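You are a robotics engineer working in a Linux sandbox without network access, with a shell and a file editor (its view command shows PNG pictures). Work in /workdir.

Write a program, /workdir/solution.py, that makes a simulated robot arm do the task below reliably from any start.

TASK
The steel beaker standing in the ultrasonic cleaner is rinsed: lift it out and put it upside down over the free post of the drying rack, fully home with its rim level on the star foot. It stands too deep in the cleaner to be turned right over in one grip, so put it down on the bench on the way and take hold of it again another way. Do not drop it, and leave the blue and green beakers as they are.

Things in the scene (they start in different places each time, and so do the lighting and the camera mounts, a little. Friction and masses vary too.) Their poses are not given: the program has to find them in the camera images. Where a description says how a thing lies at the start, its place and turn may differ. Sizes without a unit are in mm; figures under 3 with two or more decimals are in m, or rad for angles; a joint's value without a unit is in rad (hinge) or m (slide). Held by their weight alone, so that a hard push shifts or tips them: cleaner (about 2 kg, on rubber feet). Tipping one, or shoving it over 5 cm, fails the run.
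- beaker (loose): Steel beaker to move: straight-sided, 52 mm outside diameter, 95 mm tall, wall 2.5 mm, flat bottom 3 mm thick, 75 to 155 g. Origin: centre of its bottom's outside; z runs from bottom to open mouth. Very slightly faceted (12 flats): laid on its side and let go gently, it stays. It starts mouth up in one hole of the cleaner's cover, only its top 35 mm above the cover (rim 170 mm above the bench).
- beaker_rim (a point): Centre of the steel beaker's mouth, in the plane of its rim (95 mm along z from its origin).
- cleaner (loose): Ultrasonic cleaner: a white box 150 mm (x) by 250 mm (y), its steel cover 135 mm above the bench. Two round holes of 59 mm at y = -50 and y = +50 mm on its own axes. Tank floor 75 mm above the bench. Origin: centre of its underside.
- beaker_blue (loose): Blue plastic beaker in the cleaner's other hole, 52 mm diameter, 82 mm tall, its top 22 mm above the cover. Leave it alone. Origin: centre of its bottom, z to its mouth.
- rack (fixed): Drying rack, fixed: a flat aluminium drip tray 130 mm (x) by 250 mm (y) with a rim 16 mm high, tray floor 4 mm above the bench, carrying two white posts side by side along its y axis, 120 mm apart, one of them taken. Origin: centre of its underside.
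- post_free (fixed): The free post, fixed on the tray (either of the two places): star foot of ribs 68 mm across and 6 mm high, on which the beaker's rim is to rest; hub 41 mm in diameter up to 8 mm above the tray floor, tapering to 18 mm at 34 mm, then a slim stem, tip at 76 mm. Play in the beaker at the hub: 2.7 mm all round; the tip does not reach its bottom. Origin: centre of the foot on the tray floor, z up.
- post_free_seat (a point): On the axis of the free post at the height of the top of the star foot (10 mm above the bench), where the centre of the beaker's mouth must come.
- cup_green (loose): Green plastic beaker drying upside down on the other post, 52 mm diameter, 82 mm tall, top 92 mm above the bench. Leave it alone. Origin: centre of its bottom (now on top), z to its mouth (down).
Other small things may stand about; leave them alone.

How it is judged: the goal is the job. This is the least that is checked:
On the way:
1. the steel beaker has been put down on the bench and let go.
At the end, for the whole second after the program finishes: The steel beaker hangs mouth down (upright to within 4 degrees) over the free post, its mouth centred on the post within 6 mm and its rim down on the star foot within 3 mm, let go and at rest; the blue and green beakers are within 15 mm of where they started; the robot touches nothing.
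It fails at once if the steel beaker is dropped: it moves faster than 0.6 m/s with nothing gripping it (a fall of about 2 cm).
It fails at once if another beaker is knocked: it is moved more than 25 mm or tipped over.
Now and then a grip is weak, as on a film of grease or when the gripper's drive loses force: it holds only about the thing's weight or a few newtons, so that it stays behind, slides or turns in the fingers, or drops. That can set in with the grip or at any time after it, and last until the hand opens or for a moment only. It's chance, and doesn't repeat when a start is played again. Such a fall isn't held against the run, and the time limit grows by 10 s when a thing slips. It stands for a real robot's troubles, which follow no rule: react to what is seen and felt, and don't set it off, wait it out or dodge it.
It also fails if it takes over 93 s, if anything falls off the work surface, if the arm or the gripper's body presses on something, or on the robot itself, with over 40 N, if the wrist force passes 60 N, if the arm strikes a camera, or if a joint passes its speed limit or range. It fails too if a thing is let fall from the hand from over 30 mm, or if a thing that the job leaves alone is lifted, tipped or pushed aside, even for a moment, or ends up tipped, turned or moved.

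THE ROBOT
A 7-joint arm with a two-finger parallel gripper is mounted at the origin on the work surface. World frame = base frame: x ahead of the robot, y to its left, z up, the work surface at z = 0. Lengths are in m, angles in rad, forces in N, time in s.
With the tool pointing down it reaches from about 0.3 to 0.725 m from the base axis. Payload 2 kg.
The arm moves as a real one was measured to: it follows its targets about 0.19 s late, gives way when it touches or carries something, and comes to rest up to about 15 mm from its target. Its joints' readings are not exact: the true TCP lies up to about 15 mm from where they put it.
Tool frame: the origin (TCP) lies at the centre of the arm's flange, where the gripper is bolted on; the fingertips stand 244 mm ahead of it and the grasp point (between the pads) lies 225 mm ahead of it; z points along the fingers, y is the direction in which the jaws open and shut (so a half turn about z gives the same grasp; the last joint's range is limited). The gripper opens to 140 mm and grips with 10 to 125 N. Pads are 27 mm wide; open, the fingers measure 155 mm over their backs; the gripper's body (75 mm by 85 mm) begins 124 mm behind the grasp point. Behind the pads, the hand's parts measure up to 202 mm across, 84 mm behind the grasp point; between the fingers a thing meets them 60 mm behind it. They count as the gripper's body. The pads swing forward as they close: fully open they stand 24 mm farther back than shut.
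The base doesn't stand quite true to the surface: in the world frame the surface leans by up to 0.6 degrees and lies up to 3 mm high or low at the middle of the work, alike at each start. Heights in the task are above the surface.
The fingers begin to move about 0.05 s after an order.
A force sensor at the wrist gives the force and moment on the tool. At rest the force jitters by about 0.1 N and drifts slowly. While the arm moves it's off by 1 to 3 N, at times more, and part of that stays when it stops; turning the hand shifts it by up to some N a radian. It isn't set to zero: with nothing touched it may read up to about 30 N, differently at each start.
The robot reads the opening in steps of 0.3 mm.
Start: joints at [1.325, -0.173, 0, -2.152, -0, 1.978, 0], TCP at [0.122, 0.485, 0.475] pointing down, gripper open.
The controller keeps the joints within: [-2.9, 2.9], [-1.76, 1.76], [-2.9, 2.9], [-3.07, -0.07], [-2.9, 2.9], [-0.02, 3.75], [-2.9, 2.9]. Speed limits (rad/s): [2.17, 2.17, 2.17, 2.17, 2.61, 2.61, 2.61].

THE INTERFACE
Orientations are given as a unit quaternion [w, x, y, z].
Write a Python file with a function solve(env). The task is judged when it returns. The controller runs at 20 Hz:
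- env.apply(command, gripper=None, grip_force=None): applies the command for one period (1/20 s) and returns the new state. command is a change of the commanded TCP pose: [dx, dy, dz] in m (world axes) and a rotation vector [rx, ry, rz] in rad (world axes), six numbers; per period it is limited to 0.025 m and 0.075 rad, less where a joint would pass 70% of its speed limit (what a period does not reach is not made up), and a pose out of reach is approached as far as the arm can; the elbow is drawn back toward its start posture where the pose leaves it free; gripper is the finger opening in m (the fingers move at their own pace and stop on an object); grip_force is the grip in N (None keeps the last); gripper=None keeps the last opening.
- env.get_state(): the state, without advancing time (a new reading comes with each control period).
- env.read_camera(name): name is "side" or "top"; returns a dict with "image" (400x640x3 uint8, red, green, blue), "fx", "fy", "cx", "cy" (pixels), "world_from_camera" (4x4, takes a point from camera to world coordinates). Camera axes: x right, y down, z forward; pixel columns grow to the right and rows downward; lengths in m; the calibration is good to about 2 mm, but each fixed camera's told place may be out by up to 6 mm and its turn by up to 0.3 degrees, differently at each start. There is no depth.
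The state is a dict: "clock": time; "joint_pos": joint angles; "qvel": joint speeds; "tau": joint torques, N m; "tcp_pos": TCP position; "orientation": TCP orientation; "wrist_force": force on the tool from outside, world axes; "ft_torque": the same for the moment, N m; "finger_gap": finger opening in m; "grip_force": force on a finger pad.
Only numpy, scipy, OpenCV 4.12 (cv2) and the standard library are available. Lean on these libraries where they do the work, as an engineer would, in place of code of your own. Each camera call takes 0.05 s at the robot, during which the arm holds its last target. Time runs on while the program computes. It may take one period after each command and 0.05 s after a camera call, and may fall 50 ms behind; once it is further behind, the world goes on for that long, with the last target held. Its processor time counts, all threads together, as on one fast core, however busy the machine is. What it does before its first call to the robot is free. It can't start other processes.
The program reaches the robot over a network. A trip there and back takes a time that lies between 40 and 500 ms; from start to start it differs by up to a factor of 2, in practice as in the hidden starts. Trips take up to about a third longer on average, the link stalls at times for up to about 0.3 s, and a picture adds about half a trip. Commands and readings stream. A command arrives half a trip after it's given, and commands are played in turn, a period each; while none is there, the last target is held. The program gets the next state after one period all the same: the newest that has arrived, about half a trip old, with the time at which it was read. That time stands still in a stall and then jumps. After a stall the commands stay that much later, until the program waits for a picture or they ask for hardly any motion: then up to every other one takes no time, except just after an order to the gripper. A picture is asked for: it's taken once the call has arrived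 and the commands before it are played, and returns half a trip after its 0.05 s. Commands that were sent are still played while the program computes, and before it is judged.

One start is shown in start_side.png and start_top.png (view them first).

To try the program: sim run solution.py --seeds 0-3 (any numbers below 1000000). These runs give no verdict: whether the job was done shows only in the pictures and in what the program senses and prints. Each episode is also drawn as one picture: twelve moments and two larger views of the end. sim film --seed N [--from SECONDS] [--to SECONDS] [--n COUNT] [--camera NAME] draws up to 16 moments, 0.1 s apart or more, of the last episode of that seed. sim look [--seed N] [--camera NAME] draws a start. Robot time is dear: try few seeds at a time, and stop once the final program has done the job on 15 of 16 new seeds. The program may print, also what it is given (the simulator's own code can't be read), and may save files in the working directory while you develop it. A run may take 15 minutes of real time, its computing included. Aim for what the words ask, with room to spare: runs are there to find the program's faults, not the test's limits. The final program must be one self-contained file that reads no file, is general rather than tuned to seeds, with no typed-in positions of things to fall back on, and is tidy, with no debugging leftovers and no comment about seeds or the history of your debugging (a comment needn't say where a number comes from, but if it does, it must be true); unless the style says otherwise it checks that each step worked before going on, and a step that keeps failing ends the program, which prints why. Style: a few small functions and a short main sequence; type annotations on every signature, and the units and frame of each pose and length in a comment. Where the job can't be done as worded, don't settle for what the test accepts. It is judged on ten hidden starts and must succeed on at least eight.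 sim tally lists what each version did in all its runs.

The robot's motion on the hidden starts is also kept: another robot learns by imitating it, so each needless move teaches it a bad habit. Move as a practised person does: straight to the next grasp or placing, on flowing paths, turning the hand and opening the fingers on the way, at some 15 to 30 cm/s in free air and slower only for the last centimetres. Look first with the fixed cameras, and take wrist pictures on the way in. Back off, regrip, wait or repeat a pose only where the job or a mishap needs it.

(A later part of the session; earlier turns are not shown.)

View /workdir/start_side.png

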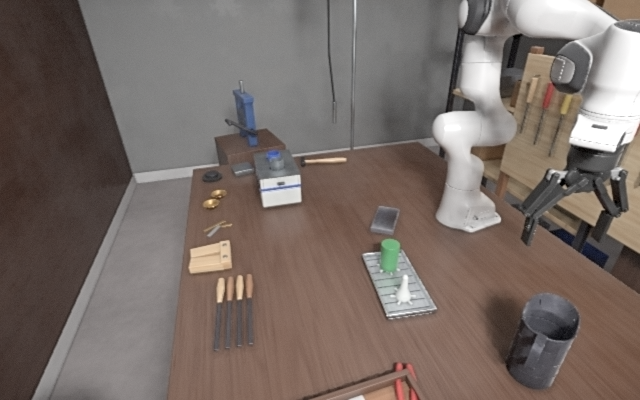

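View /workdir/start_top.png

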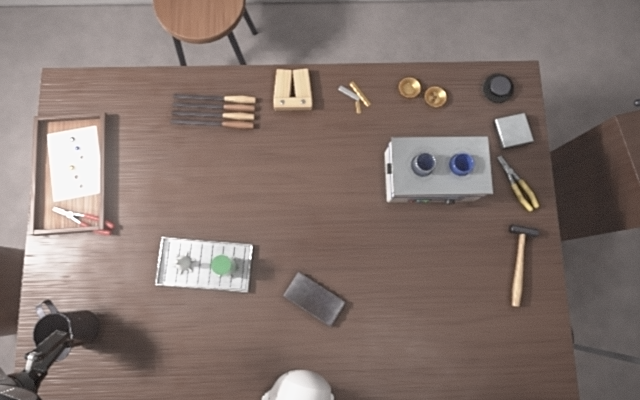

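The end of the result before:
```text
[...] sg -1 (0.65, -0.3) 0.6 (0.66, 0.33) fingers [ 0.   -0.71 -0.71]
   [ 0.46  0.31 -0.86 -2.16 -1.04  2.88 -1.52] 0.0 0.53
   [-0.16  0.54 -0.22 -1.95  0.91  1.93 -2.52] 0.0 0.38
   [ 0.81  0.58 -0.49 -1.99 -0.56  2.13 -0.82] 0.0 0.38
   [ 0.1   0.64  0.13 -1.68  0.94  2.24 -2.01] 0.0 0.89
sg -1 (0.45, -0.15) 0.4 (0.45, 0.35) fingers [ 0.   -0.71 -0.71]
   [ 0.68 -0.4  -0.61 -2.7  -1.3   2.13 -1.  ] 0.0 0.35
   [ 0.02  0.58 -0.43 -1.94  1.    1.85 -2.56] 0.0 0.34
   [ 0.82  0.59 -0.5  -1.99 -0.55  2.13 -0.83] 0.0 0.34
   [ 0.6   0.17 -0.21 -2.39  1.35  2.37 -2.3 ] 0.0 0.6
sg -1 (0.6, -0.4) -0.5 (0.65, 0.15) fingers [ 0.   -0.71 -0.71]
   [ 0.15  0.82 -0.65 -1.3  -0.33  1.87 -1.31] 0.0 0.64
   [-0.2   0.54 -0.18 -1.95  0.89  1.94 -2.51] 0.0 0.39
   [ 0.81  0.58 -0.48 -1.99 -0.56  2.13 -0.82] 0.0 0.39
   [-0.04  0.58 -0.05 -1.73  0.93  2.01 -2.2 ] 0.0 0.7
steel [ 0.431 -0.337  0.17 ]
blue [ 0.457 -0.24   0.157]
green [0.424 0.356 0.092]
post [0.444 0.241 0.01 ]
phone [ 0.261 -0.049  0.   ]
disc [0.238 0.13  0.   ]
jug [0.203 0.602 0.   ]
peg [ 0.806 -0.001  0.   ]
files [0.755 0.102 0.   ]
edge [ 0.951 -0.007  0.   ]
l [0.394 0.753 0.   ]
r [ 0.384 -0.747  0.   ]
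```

```bash
cd /workdir; cat > dev/probe1.py <<'E'
import numpy as np, pickle
from scipy.spatial.transform import Rotation as Rot
def tool(yaw,tilt):
    y=np.array([np.cos(yaw),np.sin(yaw),0]);z=np.array([0,0,-1.]);R=np.c_[np.cross(y,z),y,z]
    return Rot.from_rotvec(y*tilt).as_matrix()@R
def solve(env):
    np.set_printoptions(precision=4,suppress=True)
    s=env.get_state(); log=[];shots=[]
    RR=lambda s:Rot.from_quat(s['orientation'],scalar_first=True).as_matrix()
    C=dict(R=RR(s),p=s['tcp_pos'].copy(),s=s)
    def step(g,R,grip=None,f=None):
        p=g-.225*R[:,2]
        s=env.apply(np.r_[p-C['p'],Rot.from_matrix(R@C['R'].T).as_rotvec()],grip,f)
        C.update(R=R,p=p,s=s);log.append((g.copy(),R.copy(),s))
    G=lambda:C['p']+.225*C['R'][:,2]
    def move(g,R,T,grip=None):
        g0,R0=G(),C['R'];rv=Rot.from_matrix(R@R0.T).as_rotvec();n=int(T*20)
        for i in range(1,n+1):
            u=.5-.5*np.cos(np.pi*i/n);step(g0+(g-g0)*u,Rot.from_rotvec(rv*u).as_matrix()@R0,grip)
    def wait(T,grip=None,f=None):
        for i in range(int(T*20)):step(G(),C['R'],grip,f)
    def shot(n):
        d={c:env.read_camera(c) for c in('top','side')};s=env.get_state();shots.append((n,d,s))
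        print(n,round(s['clock'],2),'err',1e3*(s['tcp_pos']+.225*RR(s)[:,2]-G()),Rot.from_matrix(RR(s)@C['R'].T).as_rotvec(degrees=True),s['wrist_force'],s['finger_gap'],s['joint_pos'].round(2))
    def touch(d):
        f0=C['s']['wrist_force']
        for i in range(int(d/.001)):
            step(G()-[0,0,.001],C['R'])
            if C['s']['wrist_force'][2]-f0[2]>5:break
        s=C['s'];print('touch',s['tcp_pos']+.225*RR(s)[:,2],G(),s['wrist_force']-f0)
    try:
        shot('start');q=np.pi/4
        b=np.array([.431,-.337,.17]);R=tool(-.27,-q)
        move(np.array([.45,.1,.27]),tool(0,-.3),2.5,.09);wait(.6);shot('mid')
        move(b+[0,0,.04],R,2.5);wait(1);shot('hover')
        s=C['s'];e=s['tcp_pos']+.225*RR(s)[:,2]-G()
        move(G()-e,R,.3);wait(.8);shot('hover2')
        touch(.07);move(G()+[0,0,.012],R,.4);wait(.5);shot('down')
        wait(1.2,0,60);shot('grip')
        move(G()+[0,0,.10],R,1.5);wait(.5);shot('lift')
        move(np.array([.58,-.08,.24]),tool(0,0),2);wait(.5);shot('carry')
        R=tool(0,q);move(np.array([.60,.0,.065]),R,2);wait(.8);shot('prelay')
        touch(.07);wait(.5);shot('laid');wait(1,.09);shot('open')
        R=tool(0,-q);move(np.array([.60,.02,.07]),tool(0,0),1.2);wait(.5);shot('swing');move(np.array([.60,.06,.06]),R,1.2);wait(.8);shot('pre2')
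        touch(.07);move(G()+[0,0,.014],R,.4);wait(.5);shot('down2');wait(1.2,0,60);shot('grip2')
        move(G()+[0,0,.12],R,1.2);wait(.5);shot('lift2')
        R=tool(0,q);move(np.array([.444,.241,.19]),R,2.5);wait(.8);shot('prepost')
        touch(.13);wait(.5);shot('post');wait(1,.08);shot('rel')
        move(G()+[0,-.08,.1],R,1.2);wait(.5);shot('end')
    finally:
        pickle.dump((log,shots),open('/workdir/data/p1.pkl','wb'))
E
sim run dev/probe1.py --seeds 0; ls pics
```

```text
seed 0: ran (55.04 s, 0.08 s of it while the program computed)
  peaks (forces smoothed over 0.04 s; joint_speed as a share of its limit): {'wrist_N': 12.44, 'joint_speed': 0.45}
  printed:
    start 0.23 err [ 0.005   0.0003 -0.0022] [ 0.0002 -0.0001 -0.0002] [  7.4351  14.0116 -23.5753] 0.139988 [ 1.32 -0.17 -0.   -2.15 -0.    1.98  0.  ]
    mid 3.56 err [-2.5678 -0.2341 -1.6958] [ 0.241  -0.31   -0.5301] [  6.1797  13.8596 -24.4317] 0.09006 [ 0.68 -0.22 -0.26 -2.15 -0.33  1.8  -1.03]
    hover 7.29 err [-6.3127  4.2032 -0.1059] [ 0.6673  0.9236 -0.1635] [  6.5698  13.5329 -25.8684] 0.09006 [-0.08 -0.03 -0.19 -2.27 -0.9   2.02 -1.08]
    hover2 8.64 err [-6.6755  4.0344  0.2331] [ 0.4271  0.7338 -0.3766] [  6.8918  12.9917 -25.5738] 0.09006 [-0.15 -0.01 -0.13 -2.25 -0.9   2.02 -1.08]
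    touch [ 0.4354 -0.3398  0.157 ] [ 0.4373 -0.3413  0.1402] [-1.312   2.4807  5.1659]
    down 13.27 err [-1.7383  1.6122  4.7186] [-0.4543  0.6198 -0.4397] [  4.6295  16.0039 -20.8269] 0.09006 [-0.21  0.1  -0.08 -2.26 -0.96  2.1  -0.97]
    grip 14.71 err [0.0793 0.4111 8.8536] [-0.7956  0.4228 -0.3362] [  6.5533  14.7075 -20.3979] 0.048979999999999996 [-0.21  0.09 -0.08 -2.26 -0.97  2.09 -0.97]
    lift 16.95 err [ 6.0899 -1.9627 -7.0513] [-0.5328 -0.8025  0.4857] [  6.8697  13.0145 -27.0799] 0.048979999999999996 [-0.24 -0.04 -0.04 -2.21 -0.9   2.   -1.12]
    carry 19.69 err [ 0.4079 -5.0894 -4.5839] [-1.1213 -0.7677 -0.4734] [  6.5171  14.3401 -24.7872] 0.048979999999999996 [-0.18  0.08  0.04 -1.89 -0.02  1.99 -1.69]
    prelay 22.72 err [-1.2954 -1.8679 -4.7208] [-1.4045 -0.0487 -0.3116] [  6.464   13.2706 -22.5796] 0.048979999999999996 [-0.48  0.56  0.17 -1.81  0.69  1.98 -2.3 ]
    touch [0.5958 0.0039 0.0237] [0.6   0.    0.009] [-0.4668 -0.7388  5.2114]
    laid 26.27 err [-3.6611  4.1039 14.6978] [ 0.9379  0.5128 -0.4326] [  5.3625  12.2892 -15.7003] 0.048979999999999996 [-0.55  0.65  0.24 -1.8   0.68  2.02 -2.33]
    open 27.69 err [-4.1571  4.2608  4.9031] [ 0.5815  0.5787 -0.2376] [  6.6038  13.3542 -21.5076] 0.09006 [-0.55  0.67  0.25 -1.79  0.67  2.04 -2.33]
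    swing 29.63 err [ 2.846   2.4501 -2.1542] [1.0288 0.6757 0.3146] [  6.2193  14.1621 -24.1452] 0.09006 [-0.04  0.34  0.07 -1.99 -0.01  2.31 -1.54]
    pre2 32.04 err [ 0.4677  0.0244 -1.295 ] [ 0.9992 -0.1924  0.4141] [  6.6923  13.4984 -25.6351] 0.09006 [ 0.56  0.63 -0.15 -1.7  -0.64  1.9  -0.81]
    touch [0.5962 0.0548 0.0182] [ 0.6   0.06 -0.  ] [-1.6212  0.7441  5.3629]
    down2 36.18 err [-3.8505 -4.9121  4.6736] [-0.7456  0.2982 -0.0964] [  5.952   12.8674 -25.2494] 0.09006 [ 0.63  0.72 -0.24 -1.68 -0.6   1.94 -0.8 ]
    grip2 37.63 err [ 3.1672 -3.0728  8.0042] [-0.5106 -0.5851  0.1023] [  6.7164  13.0827 -23.6924] 0.049928 [ 0.64  0.73 -0.25 -1.67 -0.6   1.95 -0.8 ]
    lift2 39.57 err [ 7.186  -0.4244 -5.6907] [ 0.2955 -1.1191  0.2677] [  6.1404  13.5869 -26.9754] 0.049928 [ 0.66  0.55 -0.27 -1.67 -0.59  1.82 -0.9 ]
    prepost 43.12 err [  6.4795  -4.238  -10.1933] [-1.7862  0.3045 -0.1815] [  6.4181  13.3077 -22.2613] 0.049928 [ 0.35 -0.13 -0.24 -2.46  0.93  2.18 -2.07]
    touch [0.4399 0.2376 0.067 ] [0.444 0.241 0.06 ] [1.0621 0.3515 0.7449]
    post 50.36 err [-3.5428 -3.1021  5.645 ] [-0.0533  0.4792  0.1877] [  6.1655  11.6268 -18.869 ] 0.049928 [ 0.13  0.13  0.   -2.48  1.18  2.28 -2.4 ]
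    rel 51.69 err [-6.5667 -0.432   2.6768] [0.0879 0.8409 0.4961] [  6.3619  13.3607 -21.1278] 0.07994799999999999 [ 0.11  0.13  0.02 -2.48  1.18  2.28 -2.41]
    end 53.63 err [ 6.4208  1.2005 -4.8796] [ 0.0404 -1.1771 -0.2275] [  6.4148  13.6175 -20.8164] 0.07994799999999999 [-0.02 -0.08 -0.06 -2.47  0.94  2.09 -2.28]
seed 0 drawn, picture: /workdir/pics/film_2_0.png
1 run
film_2_0.png
```

View /workdir/pics/film_2_0.png

```bash
cd /workdir; cat > dev/crops.py <<'E'
import pickle,numpy as np,cv2
from scipy.spatial.transform import Rotation as Rot
log,shots=pickle.load(open('data/p1.pkl','rb'))
def proj(c,P):
    T=c['world_from_camera'];p=(P-T[:3,3])@T[:3,:3];return p[...,:2]/p[...,2:]*[c['fx'],c['fy']]+[c['cx'],c['cy']]
for cam in('top','side'):
  o=[]
  for n,d,s in shots:
    if n in('start','hover2','end','laid'):continue
    R=Rot.from_quat(s['orientation'],scalar_first=True).as_matrix();g=s['tcp_pos']+.225*R[:,2]
    u=proj(d[cam],g);im=cv2.getRectSubPix(d[cam]['image'],(96,96),tuple(map(float,u.round()+.5)))[...,::-1]
    im=cv2.resize(im,None,fx=5,fy=5,interpolation=cv2.INTER_CUBIC);cv2.putText(im,n,(5,20),0,.7,(0,255,255),2);cv2.circle(im,(237,237),2,(0,0,255),-1);o.append(im)
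  cv2.imwrite(f'looks/c_{cam}.png',np.vstack([np.hstack(o[i*4:i*4+4]) for i in range(4)]))
E
python dev/crops.py
```

View /workdir/looks/c_top.png

View /workdir/looks/c_side.png

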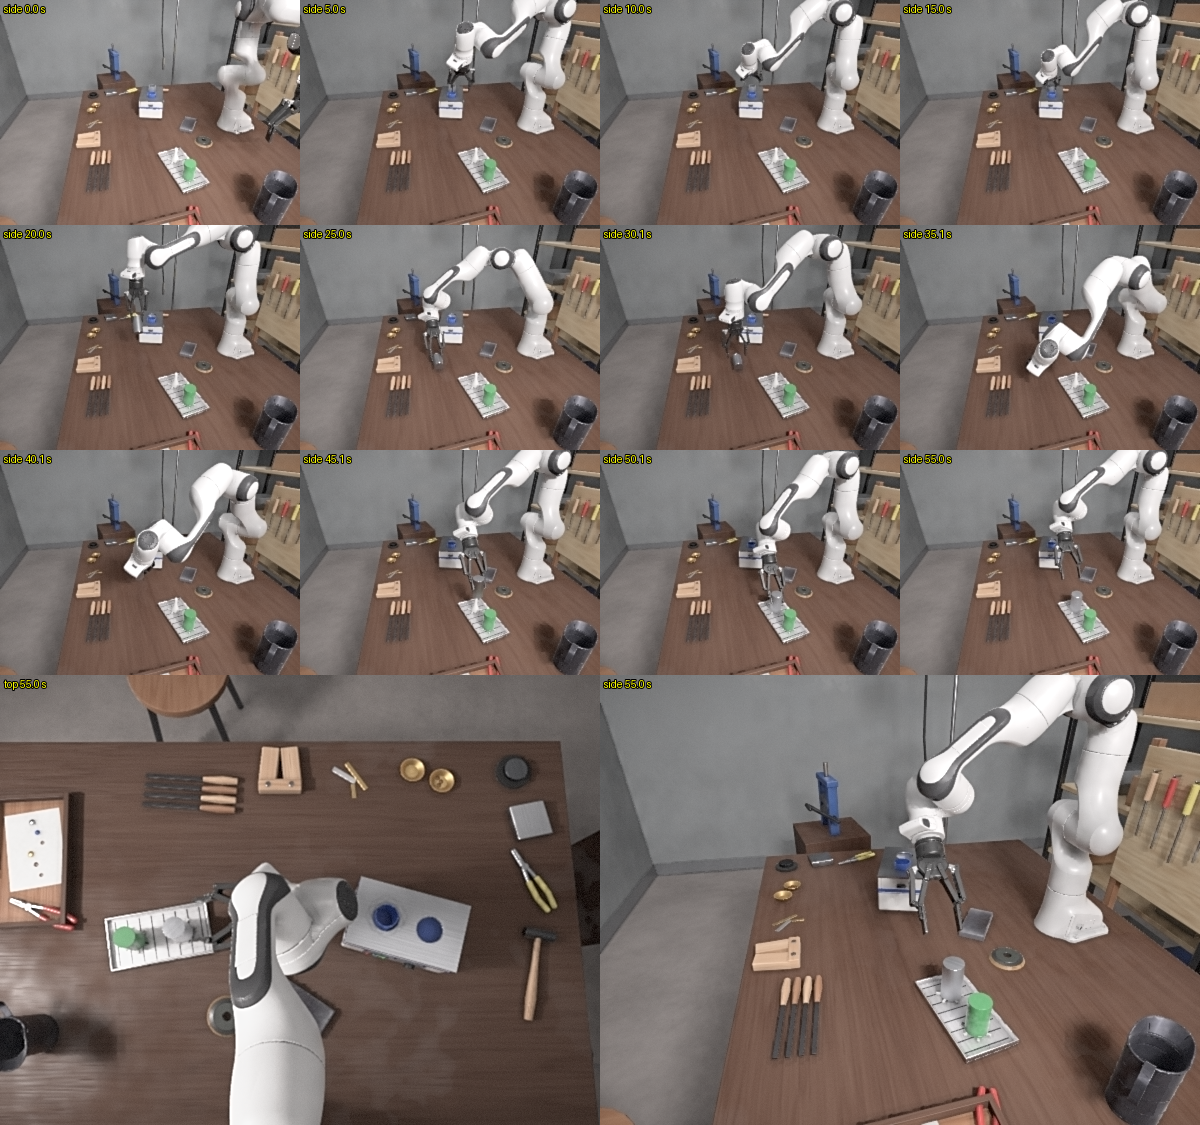

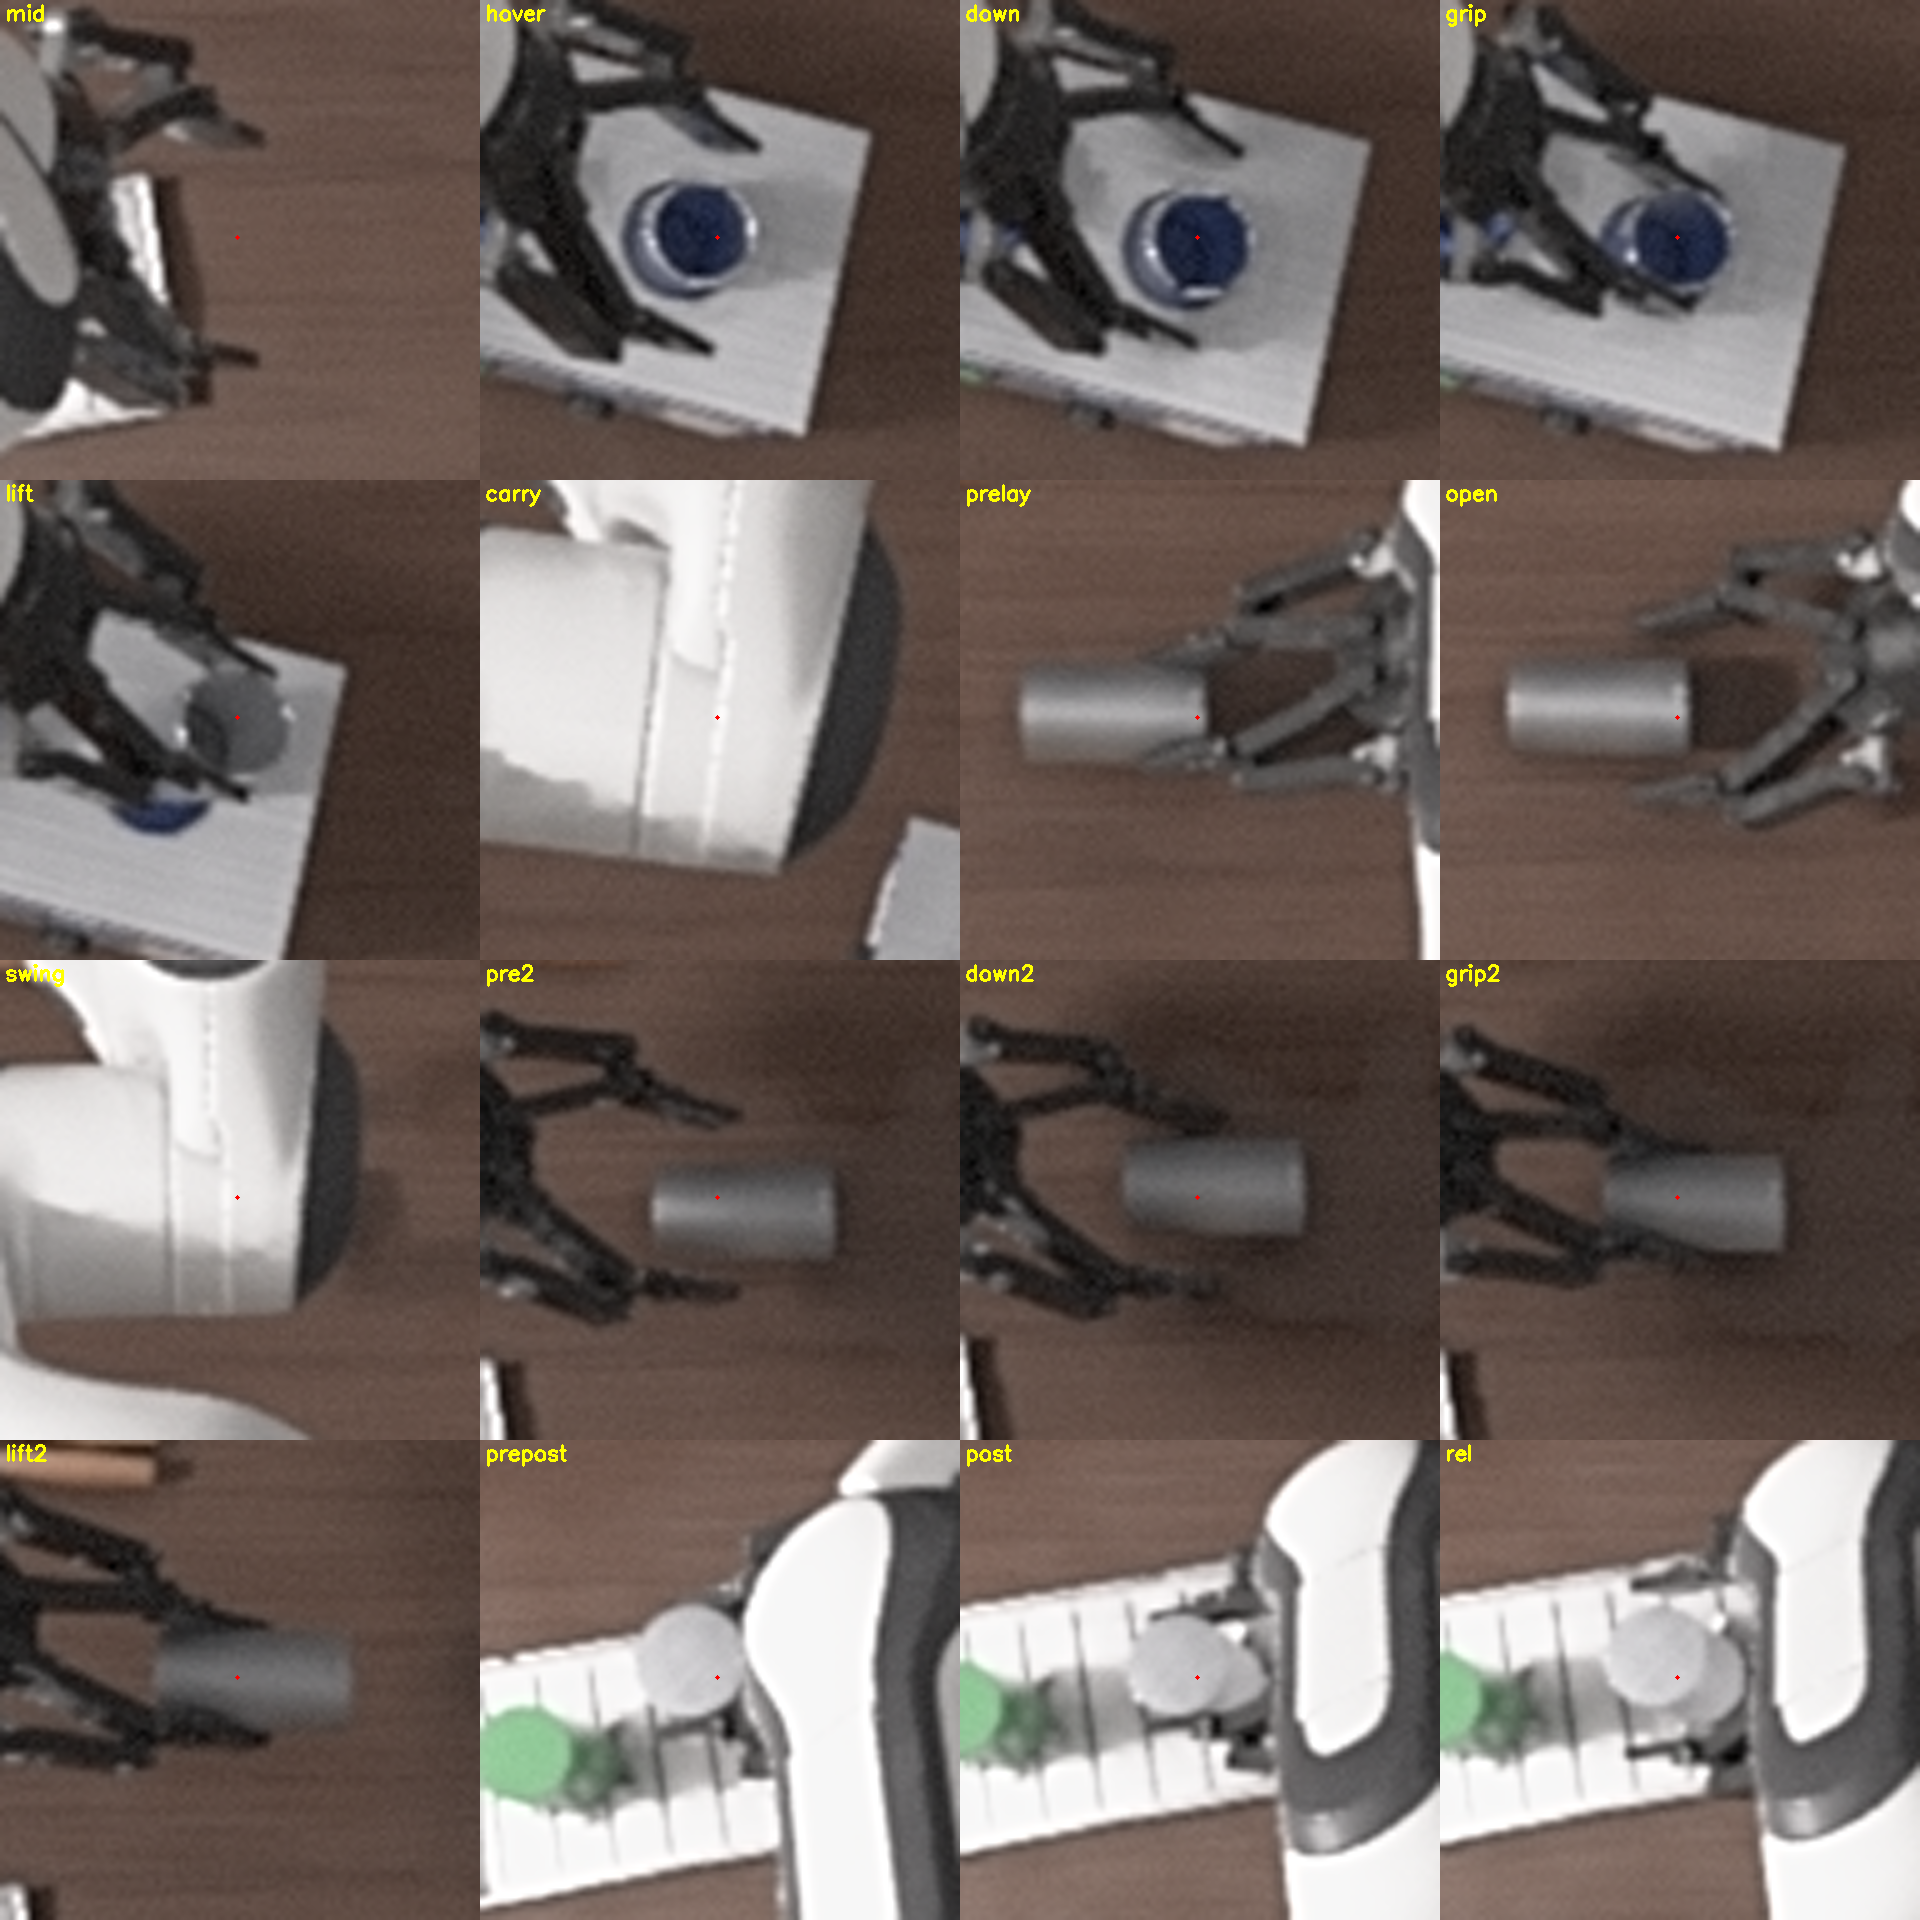

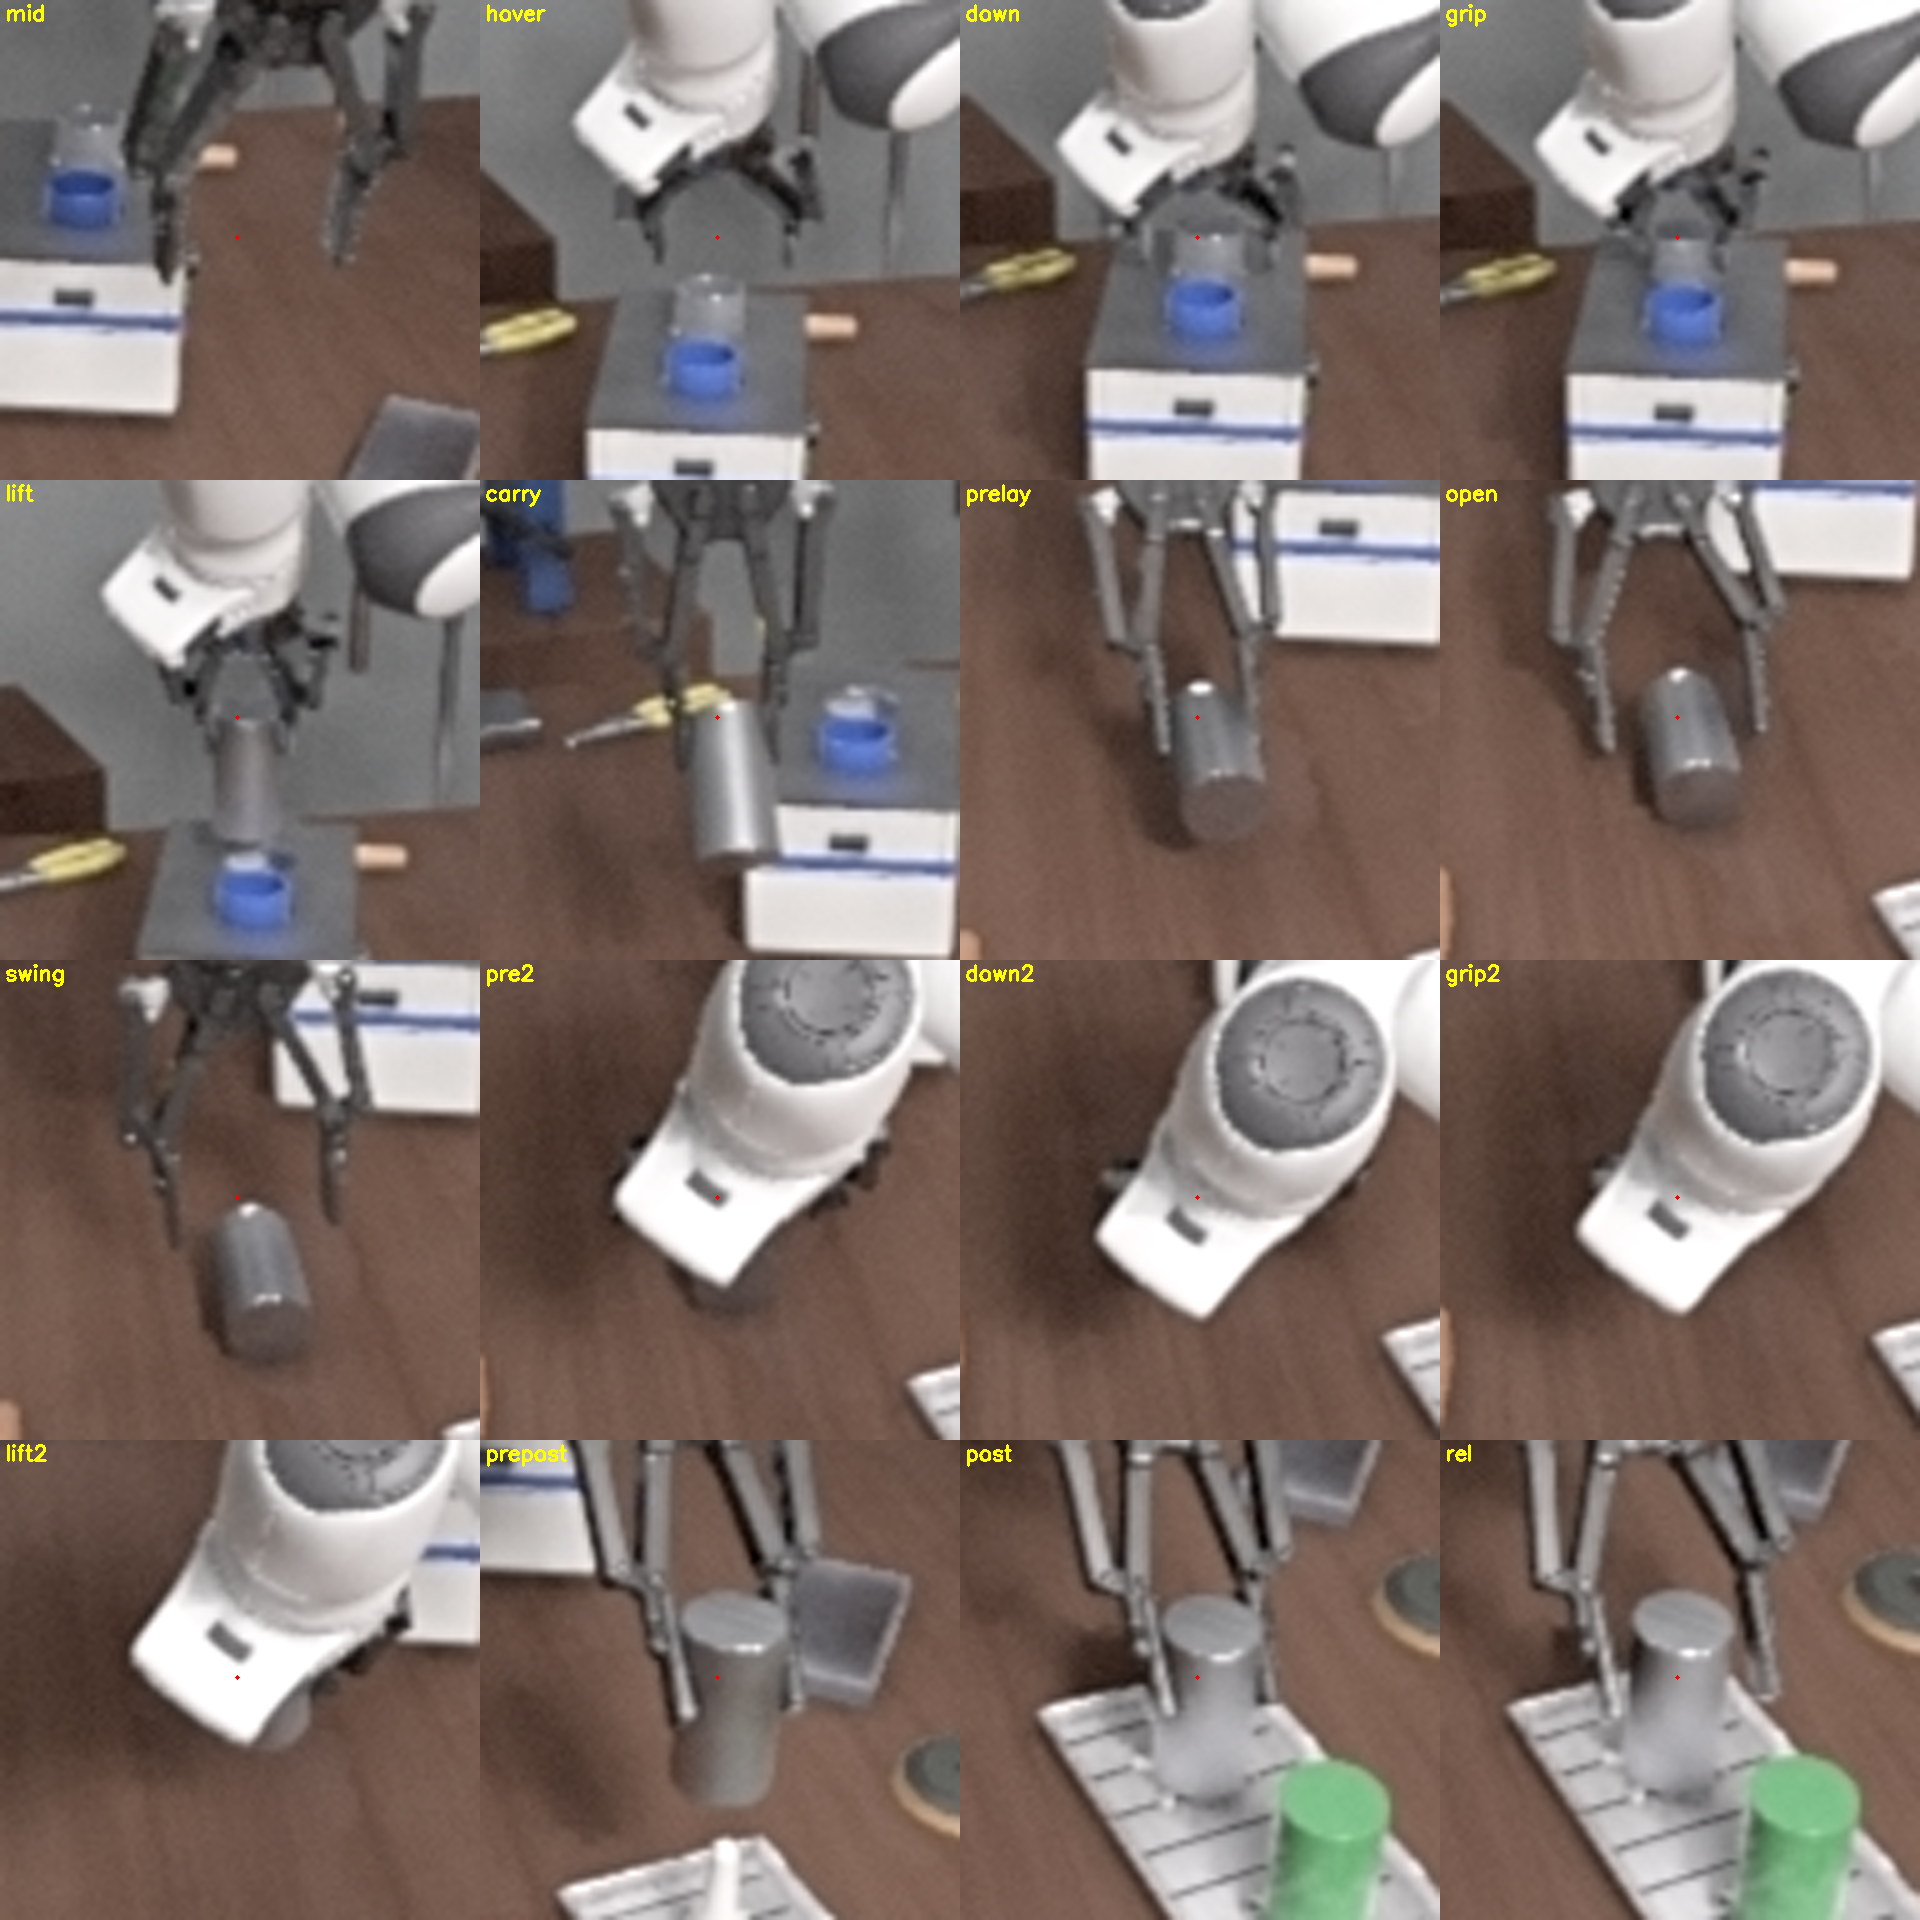

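```bash
cd /workdir; cat > dev/plot.py <<'E'
import numpy as np,cv2
def plot(t,rows,path,marks=(),W=1900,H=230):
    im=np.full((H*len(rows),W,3),255,np.uint8);cols=[(0,0,255),(0,160,0),(255,0,0),(0,160,200),(200,0,200),(160,160,0),(0,0,0)]
    X=lambda a:60+(np.asarray(a)-t[0])/(t[-1]-t[0])*(W-70)
    for k,(n,y) in enumerate(rows):
        y=np.asarray(y,float).reshape(len(t),-1);lo,hi=y.min(),y.max()+1e-9;Y=lambda a:k*H+H-10-(a-lo)/(hi-lo)*(H-20)
        st=10**np.floor(np.log10((hi-lo)/2));st*=5 if (hi-lo)/st>12 else 1
        for v in np.arange(np.ceil(lo/st)*st,hi,st):cv2.line(im,(55,int(Y(v))),(W,int(Y(v))),(150,)*3 if abs(v)<1e-9 else (225,)*3);cv2.putText(im,f'{v:.3g}',(0,int(Y(v))+4),0,.4,0)
        for s in np.arange(np.ceil(t[0]),t[-1]):cv2.line(im,(int(X(s)),k*H),(int(X(s)),k*H+H),(235,)*3);cv2.putText(im,f'{s:.0f}',(int(X(s)),k*H+H),0,.35,0)
        for j in range(y.shape[1]):cv2.polylines(im,[np.c_[X(t),Y(y[:,j])].astype(np.int32)],False,cols[j],1,cv2.LINE_AA)
        cv2.putText(im,n,(70,k*H+15),0,.55,0)
    for n,s in marks:cv2.putText(im,n,(int(X(s))-10,35),0,.4,0)
    cv2.imwrite(path,im)
E
python - <<'E'
import sys;sys.path.insert(0,'dev')
import pickle;from kin import *;from plot import plot
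log,shots=pickle.load(open('data/p1.pkl','rb'))
t=np.array([s['clock'] for g,R,s in log]);Rm=Rot.from_quat([s['orientation'] for g,R,s in log],scalar_first=True).as_matrix()
G=np.array([g for g,R,s in log]);Rc=np.array([R for g,R,s in log]);P=np.array([s['tcp_pos'] for g,R,s in log]);Gm=P+.225*Rm[:,:,2]
F=np.array([s['wrist_force'] for g,R,s in log]);M=np.array([s['ft_torque'] for g,R,s in log]);Q=np.array([s['joint_pos'] for g,R,s in log])
rv=Rot.from_matrix(Rm@Rc.transpose(0,2,1)).as_rotvec()
plot(t,[('G',G),('err mm',1e3*(Gm-G).clip(-.02,.02)),('rot',np.degrees(rv).clip(-3,3)),('F',F-F[0]),('M',M-M[0]),('gap/force',[(s['finger_gap']*1e3,s['grip_force']) for g,R,s in log]),('q',Q)],'looks/p.png',[(n,s['clock']) for n,d,s in shots])
print(max(np.abs(frames(q)[-1,:3,3]-p).max() for q,p in zip(Q,P)))
print(np.unique(np.diff(t).round(2),return_counts=True))
# null-space gain of the controller
for k in (.005,.01,.02,.03,.05,.1):
    q=Q0.copy();E=[]
    for g,R,qm in zip(G,Rc,Q):
        for i in range(3):
            Fr=frames(q);J=jac(Fr);e=np.r_[g-.225*R[:,2]-Fr[-1,:3,3],Rot.from_matrix(R@Fr[-1,:3,:3].T).as_rotvec()];Jp=np.linalg.pinv(J)
            q=q+Jp@e+(i==0)*k*(np.eye(7)-Jp@J)@(Q0-q)
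        E.append(q)
    print(k,np.sqrt(((np.array(E)[:-5]-Q[5:])**2).mean(0)).round(3))
E
```

View /workdir/looks/p.png

```text
3.399994240466109e-05
(array([0.  , 0.01, 0.02, 0.03, 0.04, 0.05, 0.06, 0.17, 0.18, 0.25, 0.28,
       0.29, 0.3 , 0.39, 0.46, 0.48]), array([  7,   1,   1,   1, 223, 489, 224,   1,   1,   1,   6,   7,   2,
         1,   1,   1]))
0.005 [0.549 0.053 0.57  0.027 0.164 0.09  0.089]
0.01 [0.516 0.042 0.532 0.027 0.132 0.077 0.073]
0.02 [0.503 0.039 0.515 0.026 0.115 0.069 0.064]
0.03 [0.501 0.039 0.511 0.026 0.109 0.066 0.061]
0.05 [0.503 0.041 0.511 0.026 0.105 0.065 0.06 ]
0.1 [0.77  0.445 0.819 0.042 0.657 0.175 0.451]
```

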